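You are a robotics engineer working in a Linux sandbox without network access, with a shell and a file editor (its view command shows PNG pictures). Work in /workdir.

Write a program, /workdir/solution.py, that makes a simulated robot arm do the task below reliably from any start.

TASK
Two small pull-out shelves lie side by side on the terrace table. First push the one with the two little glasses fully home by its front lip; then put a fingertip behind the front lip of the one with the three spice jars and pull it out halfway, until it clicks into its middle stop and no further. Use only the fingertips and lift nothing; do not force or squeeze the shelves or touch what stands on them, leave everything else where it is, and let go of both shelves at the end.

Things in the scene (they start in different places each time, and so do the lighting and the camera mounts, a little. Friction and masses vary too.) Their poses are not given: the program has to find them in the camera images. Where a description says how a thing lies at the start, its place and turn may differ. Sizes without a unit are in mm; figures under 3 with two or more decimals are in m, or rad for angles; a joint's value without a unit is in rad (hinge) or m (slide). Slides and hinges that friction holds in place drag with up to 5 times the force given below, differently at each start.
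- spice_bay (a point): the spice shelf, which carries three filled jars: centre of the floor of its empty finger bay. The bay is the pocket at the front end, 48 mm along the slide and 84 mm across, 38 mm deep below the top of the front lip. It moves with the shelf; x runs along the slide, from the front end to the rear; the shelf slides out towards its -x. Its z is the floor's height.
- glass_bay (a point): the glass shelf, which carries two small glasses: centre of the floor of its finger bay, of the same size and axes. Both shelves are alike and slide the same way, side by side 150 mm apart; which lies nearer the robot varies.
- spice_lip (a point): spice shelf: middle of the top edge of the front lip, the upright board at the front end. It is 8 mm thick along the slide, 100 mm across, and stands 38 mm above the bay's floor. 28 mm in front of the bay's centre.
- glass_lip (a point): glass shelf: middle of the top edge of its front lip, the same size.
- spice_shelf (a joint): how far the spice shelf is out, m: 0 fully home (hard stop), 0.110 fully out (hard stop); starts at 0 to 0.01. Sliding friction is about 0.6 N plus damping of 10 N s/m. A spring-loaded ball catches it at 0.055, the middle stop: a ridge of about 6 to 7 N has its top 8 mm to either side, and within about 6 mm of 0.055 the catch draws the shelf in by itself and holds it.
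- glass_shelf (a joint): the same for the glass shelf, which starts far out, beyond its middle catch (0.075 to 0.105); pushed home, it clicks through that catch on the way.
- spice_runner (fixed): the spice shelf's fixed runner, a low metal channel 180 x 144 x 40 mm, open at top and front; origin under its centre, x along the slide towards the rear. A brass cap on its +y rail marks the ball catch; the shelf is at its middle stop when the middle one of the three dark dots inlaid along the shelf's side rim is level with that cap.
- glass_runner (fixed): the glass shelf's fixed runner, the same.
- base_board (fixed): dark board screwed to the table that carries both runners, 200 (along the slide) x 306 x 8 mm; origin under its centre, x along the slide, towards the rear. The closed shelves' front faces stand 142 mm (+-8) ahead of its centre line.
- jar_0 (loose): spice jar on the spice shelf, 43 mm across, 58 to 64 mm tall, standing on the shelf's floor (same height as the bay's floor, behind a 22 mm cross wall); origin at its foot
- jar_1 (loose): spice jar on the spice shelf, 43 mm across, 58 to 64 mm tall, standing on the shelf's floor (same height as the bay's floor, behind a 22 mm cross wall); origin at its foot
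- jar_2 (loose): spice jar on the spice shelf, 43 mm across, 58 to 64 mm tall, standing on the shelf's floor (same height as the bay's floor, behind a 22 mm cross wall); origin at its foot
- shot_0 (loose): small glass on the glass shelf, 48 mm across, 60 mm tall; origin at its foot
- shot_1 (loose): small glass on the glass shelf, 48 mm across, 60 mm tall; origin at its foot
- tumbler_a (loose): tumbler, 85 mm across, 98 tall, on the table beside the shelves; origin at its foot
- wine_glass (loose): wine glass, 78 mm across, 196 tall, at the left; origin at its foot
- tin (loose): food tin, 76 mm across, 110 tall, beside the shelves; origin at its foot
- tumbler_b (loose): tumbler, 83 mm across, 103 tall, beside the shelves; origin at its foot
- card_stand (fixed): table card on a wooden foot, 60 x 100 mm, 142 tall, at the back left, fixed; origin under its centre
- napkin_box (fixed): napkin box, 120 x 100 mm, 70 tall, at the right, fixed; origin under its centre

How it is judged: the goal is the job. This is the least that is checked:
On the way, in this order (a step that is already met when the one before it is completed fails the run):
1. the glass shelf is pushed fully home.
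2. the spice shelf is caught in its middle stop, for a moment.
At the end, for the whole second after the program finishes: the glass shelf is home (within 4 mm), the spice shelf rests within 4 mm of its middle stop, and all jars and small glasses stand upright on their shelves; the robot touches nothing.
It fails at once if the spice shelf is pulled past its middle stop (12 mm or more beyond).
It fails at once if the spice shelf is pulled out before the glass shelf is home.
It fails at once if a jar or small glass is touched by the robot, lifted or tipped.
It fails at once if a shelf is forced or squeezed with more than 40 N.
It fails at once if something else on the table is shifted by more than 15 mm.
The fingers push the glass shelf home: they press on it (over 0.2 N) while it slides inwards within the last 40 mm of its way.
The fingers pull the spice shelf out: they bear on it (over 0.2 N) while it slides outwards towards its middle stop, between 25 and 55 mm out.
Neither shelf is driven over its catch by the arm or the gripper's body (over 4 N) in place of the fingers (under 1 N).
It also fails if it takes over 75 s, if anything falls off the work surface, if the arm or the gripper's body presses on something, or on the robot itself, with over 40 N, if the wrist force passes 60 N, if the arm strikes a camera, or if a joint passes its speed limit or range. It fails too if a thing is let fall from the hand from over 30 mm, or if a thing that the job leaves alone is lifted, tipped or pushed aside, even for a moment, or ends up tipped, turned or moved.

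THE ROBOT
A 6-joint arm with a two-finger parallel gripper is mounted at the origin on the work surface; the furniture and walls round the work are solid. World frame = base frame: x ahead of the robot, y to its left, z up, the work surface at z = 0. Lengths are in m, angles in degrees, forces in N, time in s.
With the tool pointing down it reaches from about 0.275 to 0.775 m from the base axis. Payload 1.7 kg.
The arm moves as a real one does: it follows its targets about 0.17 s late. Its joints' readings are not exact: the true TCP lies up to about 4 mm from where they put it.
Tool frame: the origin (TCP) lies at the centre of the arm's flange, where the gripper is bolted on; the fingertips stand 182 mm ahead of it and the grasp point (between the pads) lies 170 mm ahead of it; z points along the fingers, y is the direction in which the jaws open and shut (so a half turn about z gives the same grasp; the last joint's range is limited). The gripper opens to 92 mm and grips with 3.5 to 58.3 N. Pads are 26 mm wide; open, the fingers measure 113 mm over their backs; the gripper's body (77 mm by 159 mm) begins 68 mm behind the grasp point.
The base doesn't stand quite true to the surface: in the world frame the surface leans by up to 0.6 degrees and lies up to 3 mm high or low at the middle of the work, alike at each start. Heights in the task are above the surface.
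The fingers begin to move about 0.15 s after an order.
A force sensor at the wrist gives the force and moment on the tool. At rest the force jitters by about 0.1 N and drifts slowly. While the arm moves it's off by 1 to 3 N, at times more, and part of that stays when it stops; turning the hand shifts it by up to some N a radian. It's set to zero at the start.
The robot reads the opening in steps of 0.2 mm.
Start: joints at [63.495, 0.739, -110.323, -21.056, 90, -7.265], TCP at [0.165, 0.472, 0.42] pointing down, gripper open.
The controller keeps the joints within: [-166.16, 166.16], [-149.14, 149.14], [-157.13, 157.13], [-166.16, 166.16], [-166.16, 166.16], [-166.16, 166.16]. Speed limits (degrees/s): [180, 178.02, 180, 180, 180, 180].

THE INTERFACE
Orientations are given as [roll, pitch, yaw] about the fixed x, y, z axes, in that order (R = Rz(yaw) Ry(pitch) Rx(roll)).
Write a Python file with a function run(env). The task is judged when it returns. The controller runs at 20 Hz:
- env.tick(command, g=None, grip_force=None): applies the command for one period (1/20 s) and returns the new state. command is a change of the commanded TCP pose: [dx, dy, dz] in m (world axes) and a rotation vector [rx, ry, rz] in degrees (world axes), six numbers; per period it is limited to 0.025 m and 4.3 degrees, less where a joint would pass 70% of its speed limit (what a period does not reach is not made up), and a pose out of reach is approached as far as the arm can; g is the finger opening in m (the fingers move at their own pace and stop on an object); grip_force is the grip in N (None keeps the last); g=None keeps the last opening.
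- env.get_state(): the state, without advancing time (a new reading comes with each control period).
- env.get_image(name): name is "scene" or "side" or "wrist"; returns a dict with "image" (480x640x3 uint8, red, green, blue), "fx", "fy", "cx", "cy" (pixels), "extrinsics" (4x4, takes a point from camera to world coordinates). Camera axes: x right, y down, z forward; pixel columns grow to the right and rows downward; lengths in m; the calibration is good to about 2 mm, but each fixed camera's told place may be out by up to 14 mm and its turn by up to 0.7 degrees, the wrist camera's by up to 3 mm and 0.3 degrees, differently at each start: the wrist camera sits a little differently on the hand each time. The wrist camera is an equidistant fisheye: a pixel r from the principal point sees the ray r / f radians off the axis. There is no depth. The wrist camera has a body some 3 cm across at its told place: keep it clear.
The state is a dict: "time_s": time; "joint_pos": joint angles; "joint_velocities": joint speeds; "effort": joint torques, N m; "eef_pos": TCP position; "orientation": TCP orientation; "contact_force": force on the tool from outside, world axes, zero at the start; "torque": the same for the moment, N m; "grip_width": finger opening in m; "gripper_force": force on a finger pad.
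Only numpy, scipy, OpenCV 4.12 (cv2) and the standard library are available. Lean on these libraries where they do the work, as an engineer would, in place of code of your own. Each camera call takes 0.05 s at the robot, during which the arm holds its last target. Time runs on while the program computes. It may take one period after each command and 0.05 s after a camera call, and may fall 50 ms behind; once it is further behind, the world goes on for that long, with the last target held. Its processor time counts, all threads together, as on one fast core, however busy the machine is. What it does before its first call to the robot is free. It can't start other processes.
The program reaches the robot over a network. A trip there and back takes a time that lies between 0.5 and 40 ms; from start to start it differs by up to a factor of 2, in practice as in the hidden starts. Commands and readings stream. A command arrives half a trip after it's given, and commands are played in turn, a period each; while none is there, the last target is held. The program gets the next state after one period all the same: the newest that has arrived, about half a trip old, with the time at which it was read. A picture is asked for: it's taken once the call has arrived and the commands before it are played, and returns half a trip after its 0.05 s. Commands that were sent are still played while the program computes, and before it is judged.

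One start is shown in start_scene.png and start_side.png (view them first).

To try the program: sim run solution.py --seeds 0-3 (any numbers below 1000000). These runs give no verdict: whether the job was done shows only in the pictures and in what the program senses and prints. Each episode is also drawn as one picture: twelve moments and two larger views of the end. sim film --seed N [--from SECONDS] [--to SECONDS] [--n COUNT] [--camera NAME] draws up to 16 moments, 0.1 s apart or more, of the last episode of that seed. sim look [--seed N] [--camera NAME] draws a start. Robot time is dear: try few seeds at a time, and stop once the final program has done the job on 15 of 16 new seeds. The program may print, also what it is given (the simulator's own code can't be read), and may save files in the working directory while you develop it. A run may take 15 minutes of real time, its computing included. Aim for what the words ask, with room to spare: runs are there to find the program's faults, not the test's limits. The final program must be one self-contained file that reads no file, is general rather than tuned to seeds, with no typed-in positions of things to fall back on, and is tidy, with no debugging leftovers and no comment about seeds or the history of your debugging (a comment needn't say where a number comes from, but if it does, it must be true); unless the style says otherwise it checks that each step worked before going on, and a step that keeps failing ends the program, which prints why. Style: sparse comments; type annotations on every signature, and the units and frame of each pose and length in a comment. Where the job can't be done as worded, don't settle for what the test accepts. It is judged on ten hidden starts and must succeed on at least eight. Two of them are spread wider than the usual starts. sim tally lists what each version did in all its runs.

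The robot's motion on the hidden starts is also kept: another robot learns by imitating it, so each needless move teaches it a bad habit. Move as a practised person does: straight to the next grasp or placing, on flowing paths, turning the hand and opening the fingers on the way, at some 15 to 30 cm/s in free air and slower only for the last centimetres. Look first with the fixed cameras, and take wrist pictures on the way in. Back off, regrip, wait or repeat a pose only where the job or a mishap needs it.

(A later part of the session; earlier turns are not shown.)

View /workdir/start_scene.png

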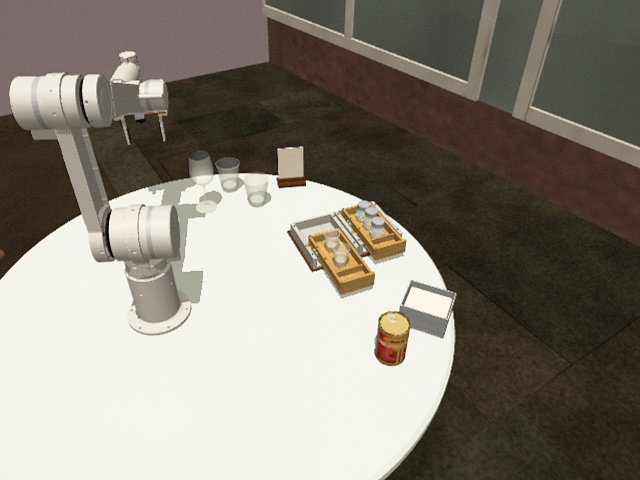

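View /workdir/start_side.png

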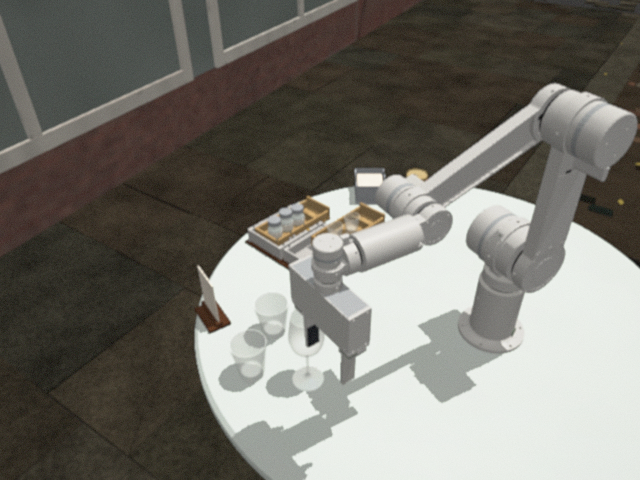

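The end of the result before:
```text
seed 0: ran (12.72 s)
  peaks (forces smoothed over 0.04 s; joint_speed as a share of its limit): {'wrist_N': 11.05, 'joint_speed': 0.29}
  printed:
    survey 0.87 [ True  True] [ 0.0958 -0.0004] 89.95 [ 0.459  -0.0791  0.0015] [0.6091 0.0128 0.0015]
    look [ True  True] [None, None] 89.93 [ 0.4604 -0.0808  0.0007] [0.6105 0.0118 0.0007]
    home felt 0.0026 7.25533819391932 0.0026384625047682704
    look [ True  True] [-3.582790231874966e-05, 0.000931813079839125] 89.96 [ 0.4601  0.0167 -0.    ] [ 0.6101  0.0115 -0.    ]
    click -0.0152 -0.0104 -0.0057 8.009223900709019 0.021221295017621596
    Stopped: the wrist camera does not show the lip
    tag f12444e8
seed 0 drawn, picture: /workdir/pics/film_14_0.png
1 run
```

```bash
cd /workdir; cat > pl.py <<'E'
import pickle,sys,cv2,numpy as np
def plot(tag):
    log,pics=pickle.load(open(f'data/r_{tag}.pkl','rb'))
    t=np.array([s['time_s'] for c,s in log]);P=np.array([s['eef_pos'] for c,s in log]);F=np.array([s['contact_force'] for c,s in log]);C=np.array([c for c,s in log])
    yaw=np.radians(log[-1][1]['orientation'][2]);ax=np.array([np.cos(yaw),np.sin(yaw),0])
    S=P[0]+np.cumsum(C[:,:3],0)
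    return t,P,F,S,ax,log,pics
if __name__=='__main__':
    t,P,F,S,ax,log,pics=plot(sys.argv[1]);pi=[p[1] for p in pics]
    for i in range(int(sys.argv[2]),len(t)):
        print(i,'%.3f'%t[i],'al %.1f cmd %.1f z %.1f v %.0f  F %.1f Fz %.1f'%(P[i]@ax*1e3,S[i]@ax*1e3,P[i,2]*1e3-182,np.linalg.norm(P[i]-P[i-1])/(t[i]-t[i-1]+1e-9)*1e3,F[i]@ax,F[i,2]),'PIC' if i in pi else '')
    I=[p[2]['image'][...,::-1] for p in pics];I+= [I[0]*0]*(-len(I)%3)
    cv2.imwrite('pics/a.png',np.vstack([np.hstack(I[i:i+3]) for i in range(0,len(I),3)]))
E
python3 pl.py f12444e8 38
```

View /workdir/pics/a.png

View /workdir/pics/film_14_0.png

```text
38 2.025 al 110.0 cmd 57.4 z 238.0 v 277  F 0.4 Fz -0.6 
39 2.075 al 97.7 cmd 45.0 z 238.1 v 278  F 0.1 Fz -0.2 
40 2.125 al 85.5 cmd 32.6 z 238.3 v 278  F 0.4 Fz 0.0 
41 2.175 al 73.2 cmd 20.2 z 238.3 v 278  F 0.3 Fz -0.0 
42 2.225 al 60.9 cmd 7.9 z 238.4 v 277  F -0.1 Fz 0.2 
43 2.275 al 48.6 cmd -4.5 z 238.4 v 278  F 0.6 Fz 0.3 
44 2.325 al 36.3 cmd -16.9 z 238.5 v 278  F 0.9 Fz 0.3 
45 2.375 al 24.0 cmd -29.3 z 238.5 v 278  F -0.1 Fz -0.1 
46 2.525 al -11.3 cmd -41.6 z 238.6 v 266  F -1.2 Fz 0.1 PIC
47 2.575 al -19.0 cmd -53.5 z 238.1 v 173  F -0.5 Fz 0.2 
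48 2.625 al -25.2 cmd -64.6 z 237.8 v 138  F 0.3 Fz -0.3 
49 2.675 al -32.4 cmd -74.5 z 237.9 v 160  F 1.0 Fz -0.4 
50 2.725 al -41.2 cmd -82.8 z 238.2 v 197  F 1.0 Fz -0.8 
51 2.775 al -50.9 cmd -89.3 z 237.7 v 220  F 0.7 Fz -0.6 
52 2.825 al -60.7 cmd -94.0 z 235.9 v 226  F 0.3 Fz 0.8 
53 2.875 al -69.9 cmd -97.0 z 232.2 v 220  F -0.6 Fz 0.6 
54 2.925 al -78.0 cmd -98.6 z 226.7 v 212  F -0.5 Fz 0.4 
55 2.975 al -84.8 cmd -99.3 z 220.0 v 201  F -0.5 Fz 0.3 
56 3.025 al -90.0 cmd -99.5 z 212.1 v 196  F -1.2 Fz 1.5 
57 3.075 al -93.7 cmd -99.5 z 202.5 v 209  F 0.3 Fz 0.9 
58 3.125 al -96.1 cmd -99.5 z 191.6 v 223  F -0.2 Fz -0.2 
59 3.175 al -97.5 cmd -99.5 z 180.3 v 229  F -0.2 Fz -0.5 
60 3.225 al -98.4 cmd -99.5 z 168.9 v 229  F -0.8 Fz 0.3 
61 3.275 al -98.8 cmd -99.5 z 157.6 v 226  F -0.0 Fz 0.4 
62 3.325 al -99.1 cmd -99.5 z 146.5 v 221  F -0.7 Fz -0.4 
63 3.467 al -99.3 cmd -99.6 z 119.8 v 188  F 0.3 Fz -0.7 PIC
64 3.517 al -99.2 cmd -100.1 z 114.0 v 118  F 0.4 Fz -1.3 
65 3.567 al -99.2 cmd -100.6 z 110.6 v 67  F -0.3 Fz -0.5 
66 3.617 al -99.4 cmd -101.0 z 108.5 v 42  F -0.1 Fz -0.5 
67 3.667 al -99.7 cmd -101.2 z 106.3 v 47  F 0.1 Fz 0.1 
68 3.717 al -100.1 cmd -101.2 z 103.0 v 66  F -0.0 Fz 0.2 
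69 3.767 al -100.5 cmd -101.2 z 98.8 v 85  F -0.2 Fz 0.4 
70 3.817 al -100.8 cmd -101.2 z 94.0 v 98  F -0.0 Fz 0.1 
71 3.867 al -101.0 cmd -101.2 z 88.6 v 107  F 0.2 Fz -0.1 
72 3.917 al -101.1 cmd -101.2 z 82.9 v 113  F 0.3 Fz -0.5 
73 3.967 al -101.1 cmd -101.2 z 77.1 v 117  F 0.1 Fz -0.3 
74 4.017 al -101.2 cmd -101.2 z 71.3 v 116  F 0.7 Fz 0.1 
75 4.067 al -101.2 cmd -101.2 z 65.9 v 108  F -0.0 Fz 0.4 
76 4.117 al -101.2 cmd -100.4 z 61.4 v 92  F -0.4 Fz -0.3 
77 4.167 al -101.1 cmd -98.9 z 58.0 v 68  F -0.2 Fz -0.5 
78 4.217 al -101.1 cmd -96.7 z 55.9 v 42  F -0.0 Fz -0.2 
79 4.267 al -101.1 cmd -93.7 z 54.9 v 20  F -0.1 Fz -0.2 
80 4.317 al -101.0 cmd -90.2 z 54.6 v 6  F -0.2 Fz -0.3 
81 4.367 al -100.2 cmd -86.7 z 54.6 v 16  F -0.3 Fz -0.3 
82 4.417 al -98.2 cmd -83.2 z 54.4 v 41  F -0.0 Fz -0.1 
83 4.467 al -95.3 cmd -79.7 z 53.9 v 60  F 0.2 Fz -0.3 
84 4.517 al -91.9 cmd -76.2 z 53.5 v 68  F -2.7 Fz 1.7 
85 4.567 al -88.4 cmd -72.7 z 53.2 v 70  F -2.0 Fz 2.0 
86 4.617 al -84.8 cmd -69.2 z 52.7 v 73  F -2.5 Fz 2.4 
87 4.667 al -81.0 cmd -65.7 z 52.3 v 75  F -2.7 Fz 1.8 
88 4.717 al -77.3 cmd -62.2 z 52.2 v 75  F -2.5 Fz 2.1 
89 4.767 al -73.6 cmd -58.7 z 52.2 v 74  F -2.9 Fz -0.7 
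90 4.817 al -69.9 cmd -55.2 z 52.2 v 73  F -2.4 Fz -1.3 
91 4.867 al -66.3 cmd -51.7 z 52.3 v 72  F -2.6 Fz -1.5 
92 4.917 al -63.0 cmd -48.2 z 52.4 v 65  F -6.9 Fz -5.5 
93 4.967 al -59.6 cmd -44.7 z 52.3 v 68  F -3.9 Fz -3.0 
94 5.017 al -55.9 cmd -41.2 z 52.3 v 74  F -1.7 Fz -1.5 
95 5.067 al -52.1 cmd -37.7 z 52.3 v 77  F -0.2 Fz -0.7 
96 5.117 al -48.7 cmd -34.2 z 52.5 v 67  F -6.9 Fz -6.3 
97 5.167 al -45.5 cmd -30.7 z 52.4 v 64  F -6.0 Fz -4.6 
98 5.217 al -42.0 cmd -27.2 z 52.4 v 71  F -3.0 Fz -2.2 
99 5.267 al -38.1 cmd -23.7 z 52.4 v 77  F -0.4 Fz -0.1 
100 5.317 al -34.4 cmd -20.2 z 52.7 v 75  F 0.1 Fz -0.7 
101 5.367 al -30.9 cmd -16.7 z 52.9 v 69  F -1.2 Fz -1.3 
102 5.417 al -27.5 cmd -13.2 z 52.9 v 68  F -2.5 Fz -2.5 
103 5.467 al -24.1 cmd -9.8 z 52.9 v 69  F -2.3 Fz -2.3 
104 5.517 al -20.6 cmd -7.0 z 52.9 v 69  F -2.8 Fz -2.2 
105 5.567 al -17.2 cmd -4.8 z 52.8 v 69  F -2.6 Fz -2.1 
106 5.617 al -13.8 cmd -3.1 z 52.8 v 67  F -1.9 Fz -2.2 
107 5.667 al -10.7 cmd -2.1 z 52.9 v 62  F -2.0 Fz -1.8 
108 5.717 al -8.0 cmd -1.5 z 52.9 v 54  F -2.3 Fz -1.8 
109 5.767 al -5.8 cmd -0.9 z 53.0 v 44  F -1.8 Fz -1.6 
110 5.817 al -4.1 cmd -0.3 z 53.1 v 34  F -1.6 Fz -1.5 
111 5.867 al -2.9 cmd 0.3 z 53.1 v 25  F -1.7 Fz -1.4 
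112 5.917 al -1.9 cmd 0.9 z 53.1 v 19  F -1.9 Fz -1.5 
113 5.967 al -1.2 cmd 1.5 z 53.1 v 15  F -1.9 Fz -1.3 
114 6.017 al -0.5 cmd 2.1 z 53.1 v 13  F -1.6 Fz -1.5 
115 6.067 al 0.1 cmd 2.7 z 53.1 v 13  F -1.5 Fz -1.4 
116 6.117 al 0.7 cmd 3.3 z 53.1 v 12  F -1.6 Fz -1.7 
117 6.167 al 1.4 cmd 3.9 z 53.1 v 12  F -1.7 Fz -1.5 
118 6.217 al 2.0 cmd 4.5 z 53.1 v 12  F -2.1 Fz -1.7 
119 6.267 al 2.6 cmd 5.1 z 53.1 v 12  F -2.0 Fz -2.0 
120 6.317 al 3.2 cmd 5.7 z 53.1 v 12  F -1.8 Fz -1.8 
121 6.367 al 3.8 cmd 6.3 z 53.1 v 12  F -1.8 Fz -1.7 
122 6.417 al 4.4 cmd 6.9 z 53.2 v 12  F -1.7 Fz -1.6 
123 6.467 al 5.0 cmd 7.5 z 53.2 v 11  F -4.2 Fz -1.7 
124 6.517 al 5.3 cmd 8.1 z 53.2 v 6  F -7.3 Fz -2.4 
125 6.567 al 5.5 cmd 4.3 z 53.2 v 5  F -9.5 Fz -2.5 
126 6.617 al 5.7 cmd 3.3 z 53.3 v 4  F -10.8 Fz -2.6 
127 6.667 al 5.7 cmd 1.3 z 53.3 v 0  F -10.7 Fz -2.8 
128 6.717 al 5.7 cmd -0.7 z 53.3 v 0  F -10.7 Fz -2.8 
129 6.767 al 5.6 cmd -1.7 z 53.3 v 3  F -5.4 Fz -3.5 
130 6.817 al 5.1 cmd -1.7 z 53.3 v 10  F -0.9 Fz -1.0 
131 6.867 al 4.1 cmd -1.7 z 53.4 v 19  F 0.4 Fz 0.1 
132 6.917 al 2.8 cmd -1.7 z 54.1 v 29  F 0.2 Fz 0.1 
133 6.967 al 1.7 cmd -1.7 z 55.2 v 33  F -0.1 Fz -0.2 
134 7.017 al 0.8 cmd -1.6 z 57.1 v 41  F -0.1 Fz -0.7 
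135 7.067 al 0.3 cmd -1.2 z 60.8 v 77  F -0.0 Fz -0.7 
136 7.117 al -0.0 cmd -0.3 z 67.1 v 125  F 0.5 Fz -0.3 
137 7.167 al -0.1 cmd 1.4 z 75.2 v 163  F 0.9 Fz 0.6 
138 7.217 al -0.2 cmd 3.7 z 84.5 v 187  F 0.7 Fz -0.3 
139 7.267 al -0.5 cmd 6.7 z 94.1 v 197  F 0.5 Fz 0.0 
140 7.317 al -0.4 cmd 9.9 z 103.2 v 197  F 0.1 Fz 0.5 
141 7.367 al 0.8 cmd 13.3 z 111.0 v 194  F -0.0 Fz 0.8 
142 7.417 al 2.7 cmd 16.6 z 117.4 v 201  F 0.1 Fz 0.7 
143 7.467 al 5.1 cmd 19.9 z 122.3 v 211  F 0.6 Fz 0.6 
144 7.517 al 7.9 cmd 23.3 z 124.9 v 217  F 0.1 Fz 0.5 
145 7.567 al 10.9 cmd 26.6 z 125.8 v 225  F 0.3 Fz -0.3 
146 7.617 al 14.0 cmd 29.9 z 125.8 v 231  F 0.1 Fz -0.4 
147 7.758 al 22.8 cmd 33.1 z 125.5 v 230  F 0.7 Fz 0.5 PIC
148 7.808 al 25.0 cmd 36.0 z 125.4 v 162  F 0.5 Fz -0.2 
149 7.858 al 26.8 cmd 38.3 z 125.0 v 121  F 0.0 Fz 0.5 
150 7.908 al 28.8 cmd 39.8 z 124.7 v 131  F 0.9 Fz 0.2 
151 7.958 al 31.1 cmd 40.8 z 125.0 v 159  F 0.3 Fz -0.2 
152 8.008 al 33.2 cmd 41.2 z 125.5 v 168  F -0.2 Fz -0.1 
153 8.058 al 35.1 cmd 41.2 z 125.7 v 151  F 0.5 Fz -0.1 
154 8.108 al 36.6 cmd 41.2 z 125.0 v 117  F 0.2 Fz 0.6 
155 8.158 al 37.7 cmd 41.2 z 123.2 v 86  F 0.0 Fz 0.9 
156 8.208 al 38.6 cmd 41.2 z 119.3 v 90  F 0.5 Fz 0.7 
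157 8.258 al 39.3 cmd 41.2 z 114.3 v 103  F -0.1 Fz 0.0 
158 8.308 al 39.8 cmd 41.2 z 109.2 v 104  F -0.1 Fz 0.0 
159 8.358 al 40.1 cmd 41.2 z 104.0 v 105  F -0.8 Fz 0.2 
160 8.408 al 40.4 cmd 41.2 z 98.3 v 115  F -0.0 Fz 0.4 
161 8.458 al 40.6 cmd 41.2 z 92.1 v 124  F 0.1 Fz 0.3 
162 8.508 al 40.8 cmd 41.2 z 85.8 v 127  F 1.0 Fz -0.1 
163 8.558 al 40.9 cmd 41.2 z 79.6 v 124  F -0.2 Fz -0.0 
164 8.608 al 41.0 cmd 41.2 z 73.6 v 120  F -0.6 Fz -0.7 
165 8.658 al 41.1 cmd 41.2 z 67.9 v 114  F -0.8 Fz -0.6 
166 8.708 al 41.1 cmd 41.2 z 62.7 v 104  F -0.4 Fz 0.2 
167 8.758 al 41.2 cmd 40.5 z 58.4 v 87  F 0.4 Fz -0.5 
168 8.808 al 41.2 cmd 39.0 z 55.3 v 62  F 0.2 Fz -0.7 
169 8.858 al 41.2 cmd 36.7 z 53.6 v 34  F 0.1 Fz -0.7 
170 8.908 al 41.2 cmd 33.7 z 53.0 v 12  F -0.0 Fz -0.2 
171 8.958 al 41.2 cmd 30.2 z 53.1 v 1  F -0.1 Fz -0.0 
172 9.008 al 40.8 cmd 26.7 z 53.2 v 8  F 0.5 Fz 0.3 
173 9.058 al 39.1 cmd 23.2 z 53.2 v 34  F 0.3 Fz 0.1 
174 9.108 al 36.2 cmd 19.7 z 53.0 v 58  F 0.2 Fz -0.1 
175 9.158 al 32.9 cmd 16.2 z 52.8 v 68  F 3.1 Fz 2.4 
176 9.208 al 29.2 cmd 12.7 z 52.7 v 72  F 1.8 Fz 1.8 
177 9.258 al 25.4 cmd 9.2 z 52.6 v 77  F 2.4 Fz 2.5 
178 9.308 al 21.5 cmd 5.7 z 52.5 v 78  F 2.0 Fz 2.0 
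179 9.358 al 17.7 cmd 2.2 z 52.4 v 77  F 2.7 Fz 2.1 
180 9.408 al 13.9 cmd -0.9 z 52.3 v 76  F 2.2 Fz 2.5 
181 9.458 al 10.2 cmd -3.5 z 52.2 v 74  F 2.0 Fz 2.1 
182 9.508 al 6.6 cmd -5.5 z 52.1 v 72  F 2.3 Fz 1.4 
183 9.558 al 3.2 cmd -7.0 z 52.0 v 68  F 2.0 Fz 1.4 
184 9.608 al 0.2 cmd -7.9 z 51.9 v 61  F 1.6 Fz 1.9 
185 9.658 al -2.4 cmd -8.8 z 51.9 v 52  F 1.2 Fz 1.3 
186 9.708 al -4.5 cmd -9.7 z 51.9 v 42  F 1.5 Fz 0.7 
187 9.758 al -5.6 cmd -10.6 z 51.9 v 22  F 7.6 Fz 2.6 
188 9.808 al -6.3 cmd -11.5 z 51.9 v 14  F 7.1 Fz 2.9 
189 9.858 al -7.2 cmd -12.4 z 51.9 v 17  F 6.4 Fz 3.0 
190 9.908 al -8.2 cmd -13.3 z 51.9 v 21  F 5.5 Fz 2.9 
191 9.958 al -9.3 cmd -14.2 z 51.9 v 22  F 4.4 Fz 2.7 
192 10.008 al -10.5 cmd -15.1 z 51.9 v 23  F 4.0 Fz 2.2 
193 10.058 al -11.7 cmd -15.1 z 51.9 v 24  F 3.2 Fz 1.1 
194 10.108 al -12.9 cmd -15.1 z 51.8 v 25  F 1.8 Fz 0.6 
195 10.158 al -14.1 cmd -15.1 z 51.8 v 23  F 1.0 Fz -0.0 
196 10.208 al -14.9 cmd -15.1 z 51.8 v 17  F 0.1 Fz -0.2 
197 10.258 al -15.4 cmd -14.1 z 51.8 v 9  F 0.0 Fz -0.2 
198 10.308 al -15.5 cmd -12.1 z 51.8 v 3  F -0.2 Fz -0.2 
199 10.358 al -15.5 cmd -10.1 z 51.8 v 0  F -0.1 Fz -0.0 
200 10.408 al -15.5 cmd -9.1 z 51.8 v 0  F 0.1 Fz -0.1 
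201 10.458 al -15.5 cmd -9.1 z 51.8 v 0  F -0.2 Fz -0.1 
202 10.508 al -14.9 cmd -9.1 z 51.8 v 11  F -0.2 Fz 0.1 
203 10.558 al -13.8 cmd -9.1 z 52.0 v 23  F 0.1 Fz -0.1 
204 10.608 al -12.6 cmd -9.1 z 52.7 v 27  F -0.2 Fz -0.3 
205 10.658 al -11.6 cmd -9.1 z 54.1 v 36  F -0.4 Fz -0.3 
206 10.708 al -10.9 cmd -9.1 z 57.1 v 62  F -0.2 Fz -0.2 
207 10.758 al -10.3 cmd -9.1 z 62.1 v 101  F -0.3 Fz -0.3 
208 10.808 al -10.0 cmd -9.1 z 69.5 v 148  F -0.6 Fz -0.6 
209 10.858 al -9.9 cmd -9.1 z 78.9 v 188  F -0.4 Fz -0.7 
210 10.908 al -9.9 cmd -9.1 z 89.6 v 214  F -0.4 Fz -0.5 
211 10.958 al -9.9 cmd -9.1 z 100.9 v 226  F 0.1 Fz -0.5 
212 11.008 al -9.9 cmd -9.1 z 112.4 v 231  F -0.2 Fz -0.1 
213 11.058 al -9.9 cmd -9.1 z 124.0 v 231  F 0.3 Fz 0.1 
214 11.108 al -9.9 cmd -9.1 z 135.4 v 230  F -0.7 Fz -0.5 
215 11.158 al -9.9 cmd -9.1 z 146.8 v 227  F 0.7 Fz -0.5 
216 11.208 al -9.9 cmd -9.1 z 157.7 v 219  F 0.9 Fz -0.3 
217 11.258 al -9.8 cmd -9.1 z 167.7 v 200  F -0.4 Fz 0.7 
218 11.308 al -9.8 cmd -9.1 z 176.1 v 168  F -0.4 Fz 0.8
```

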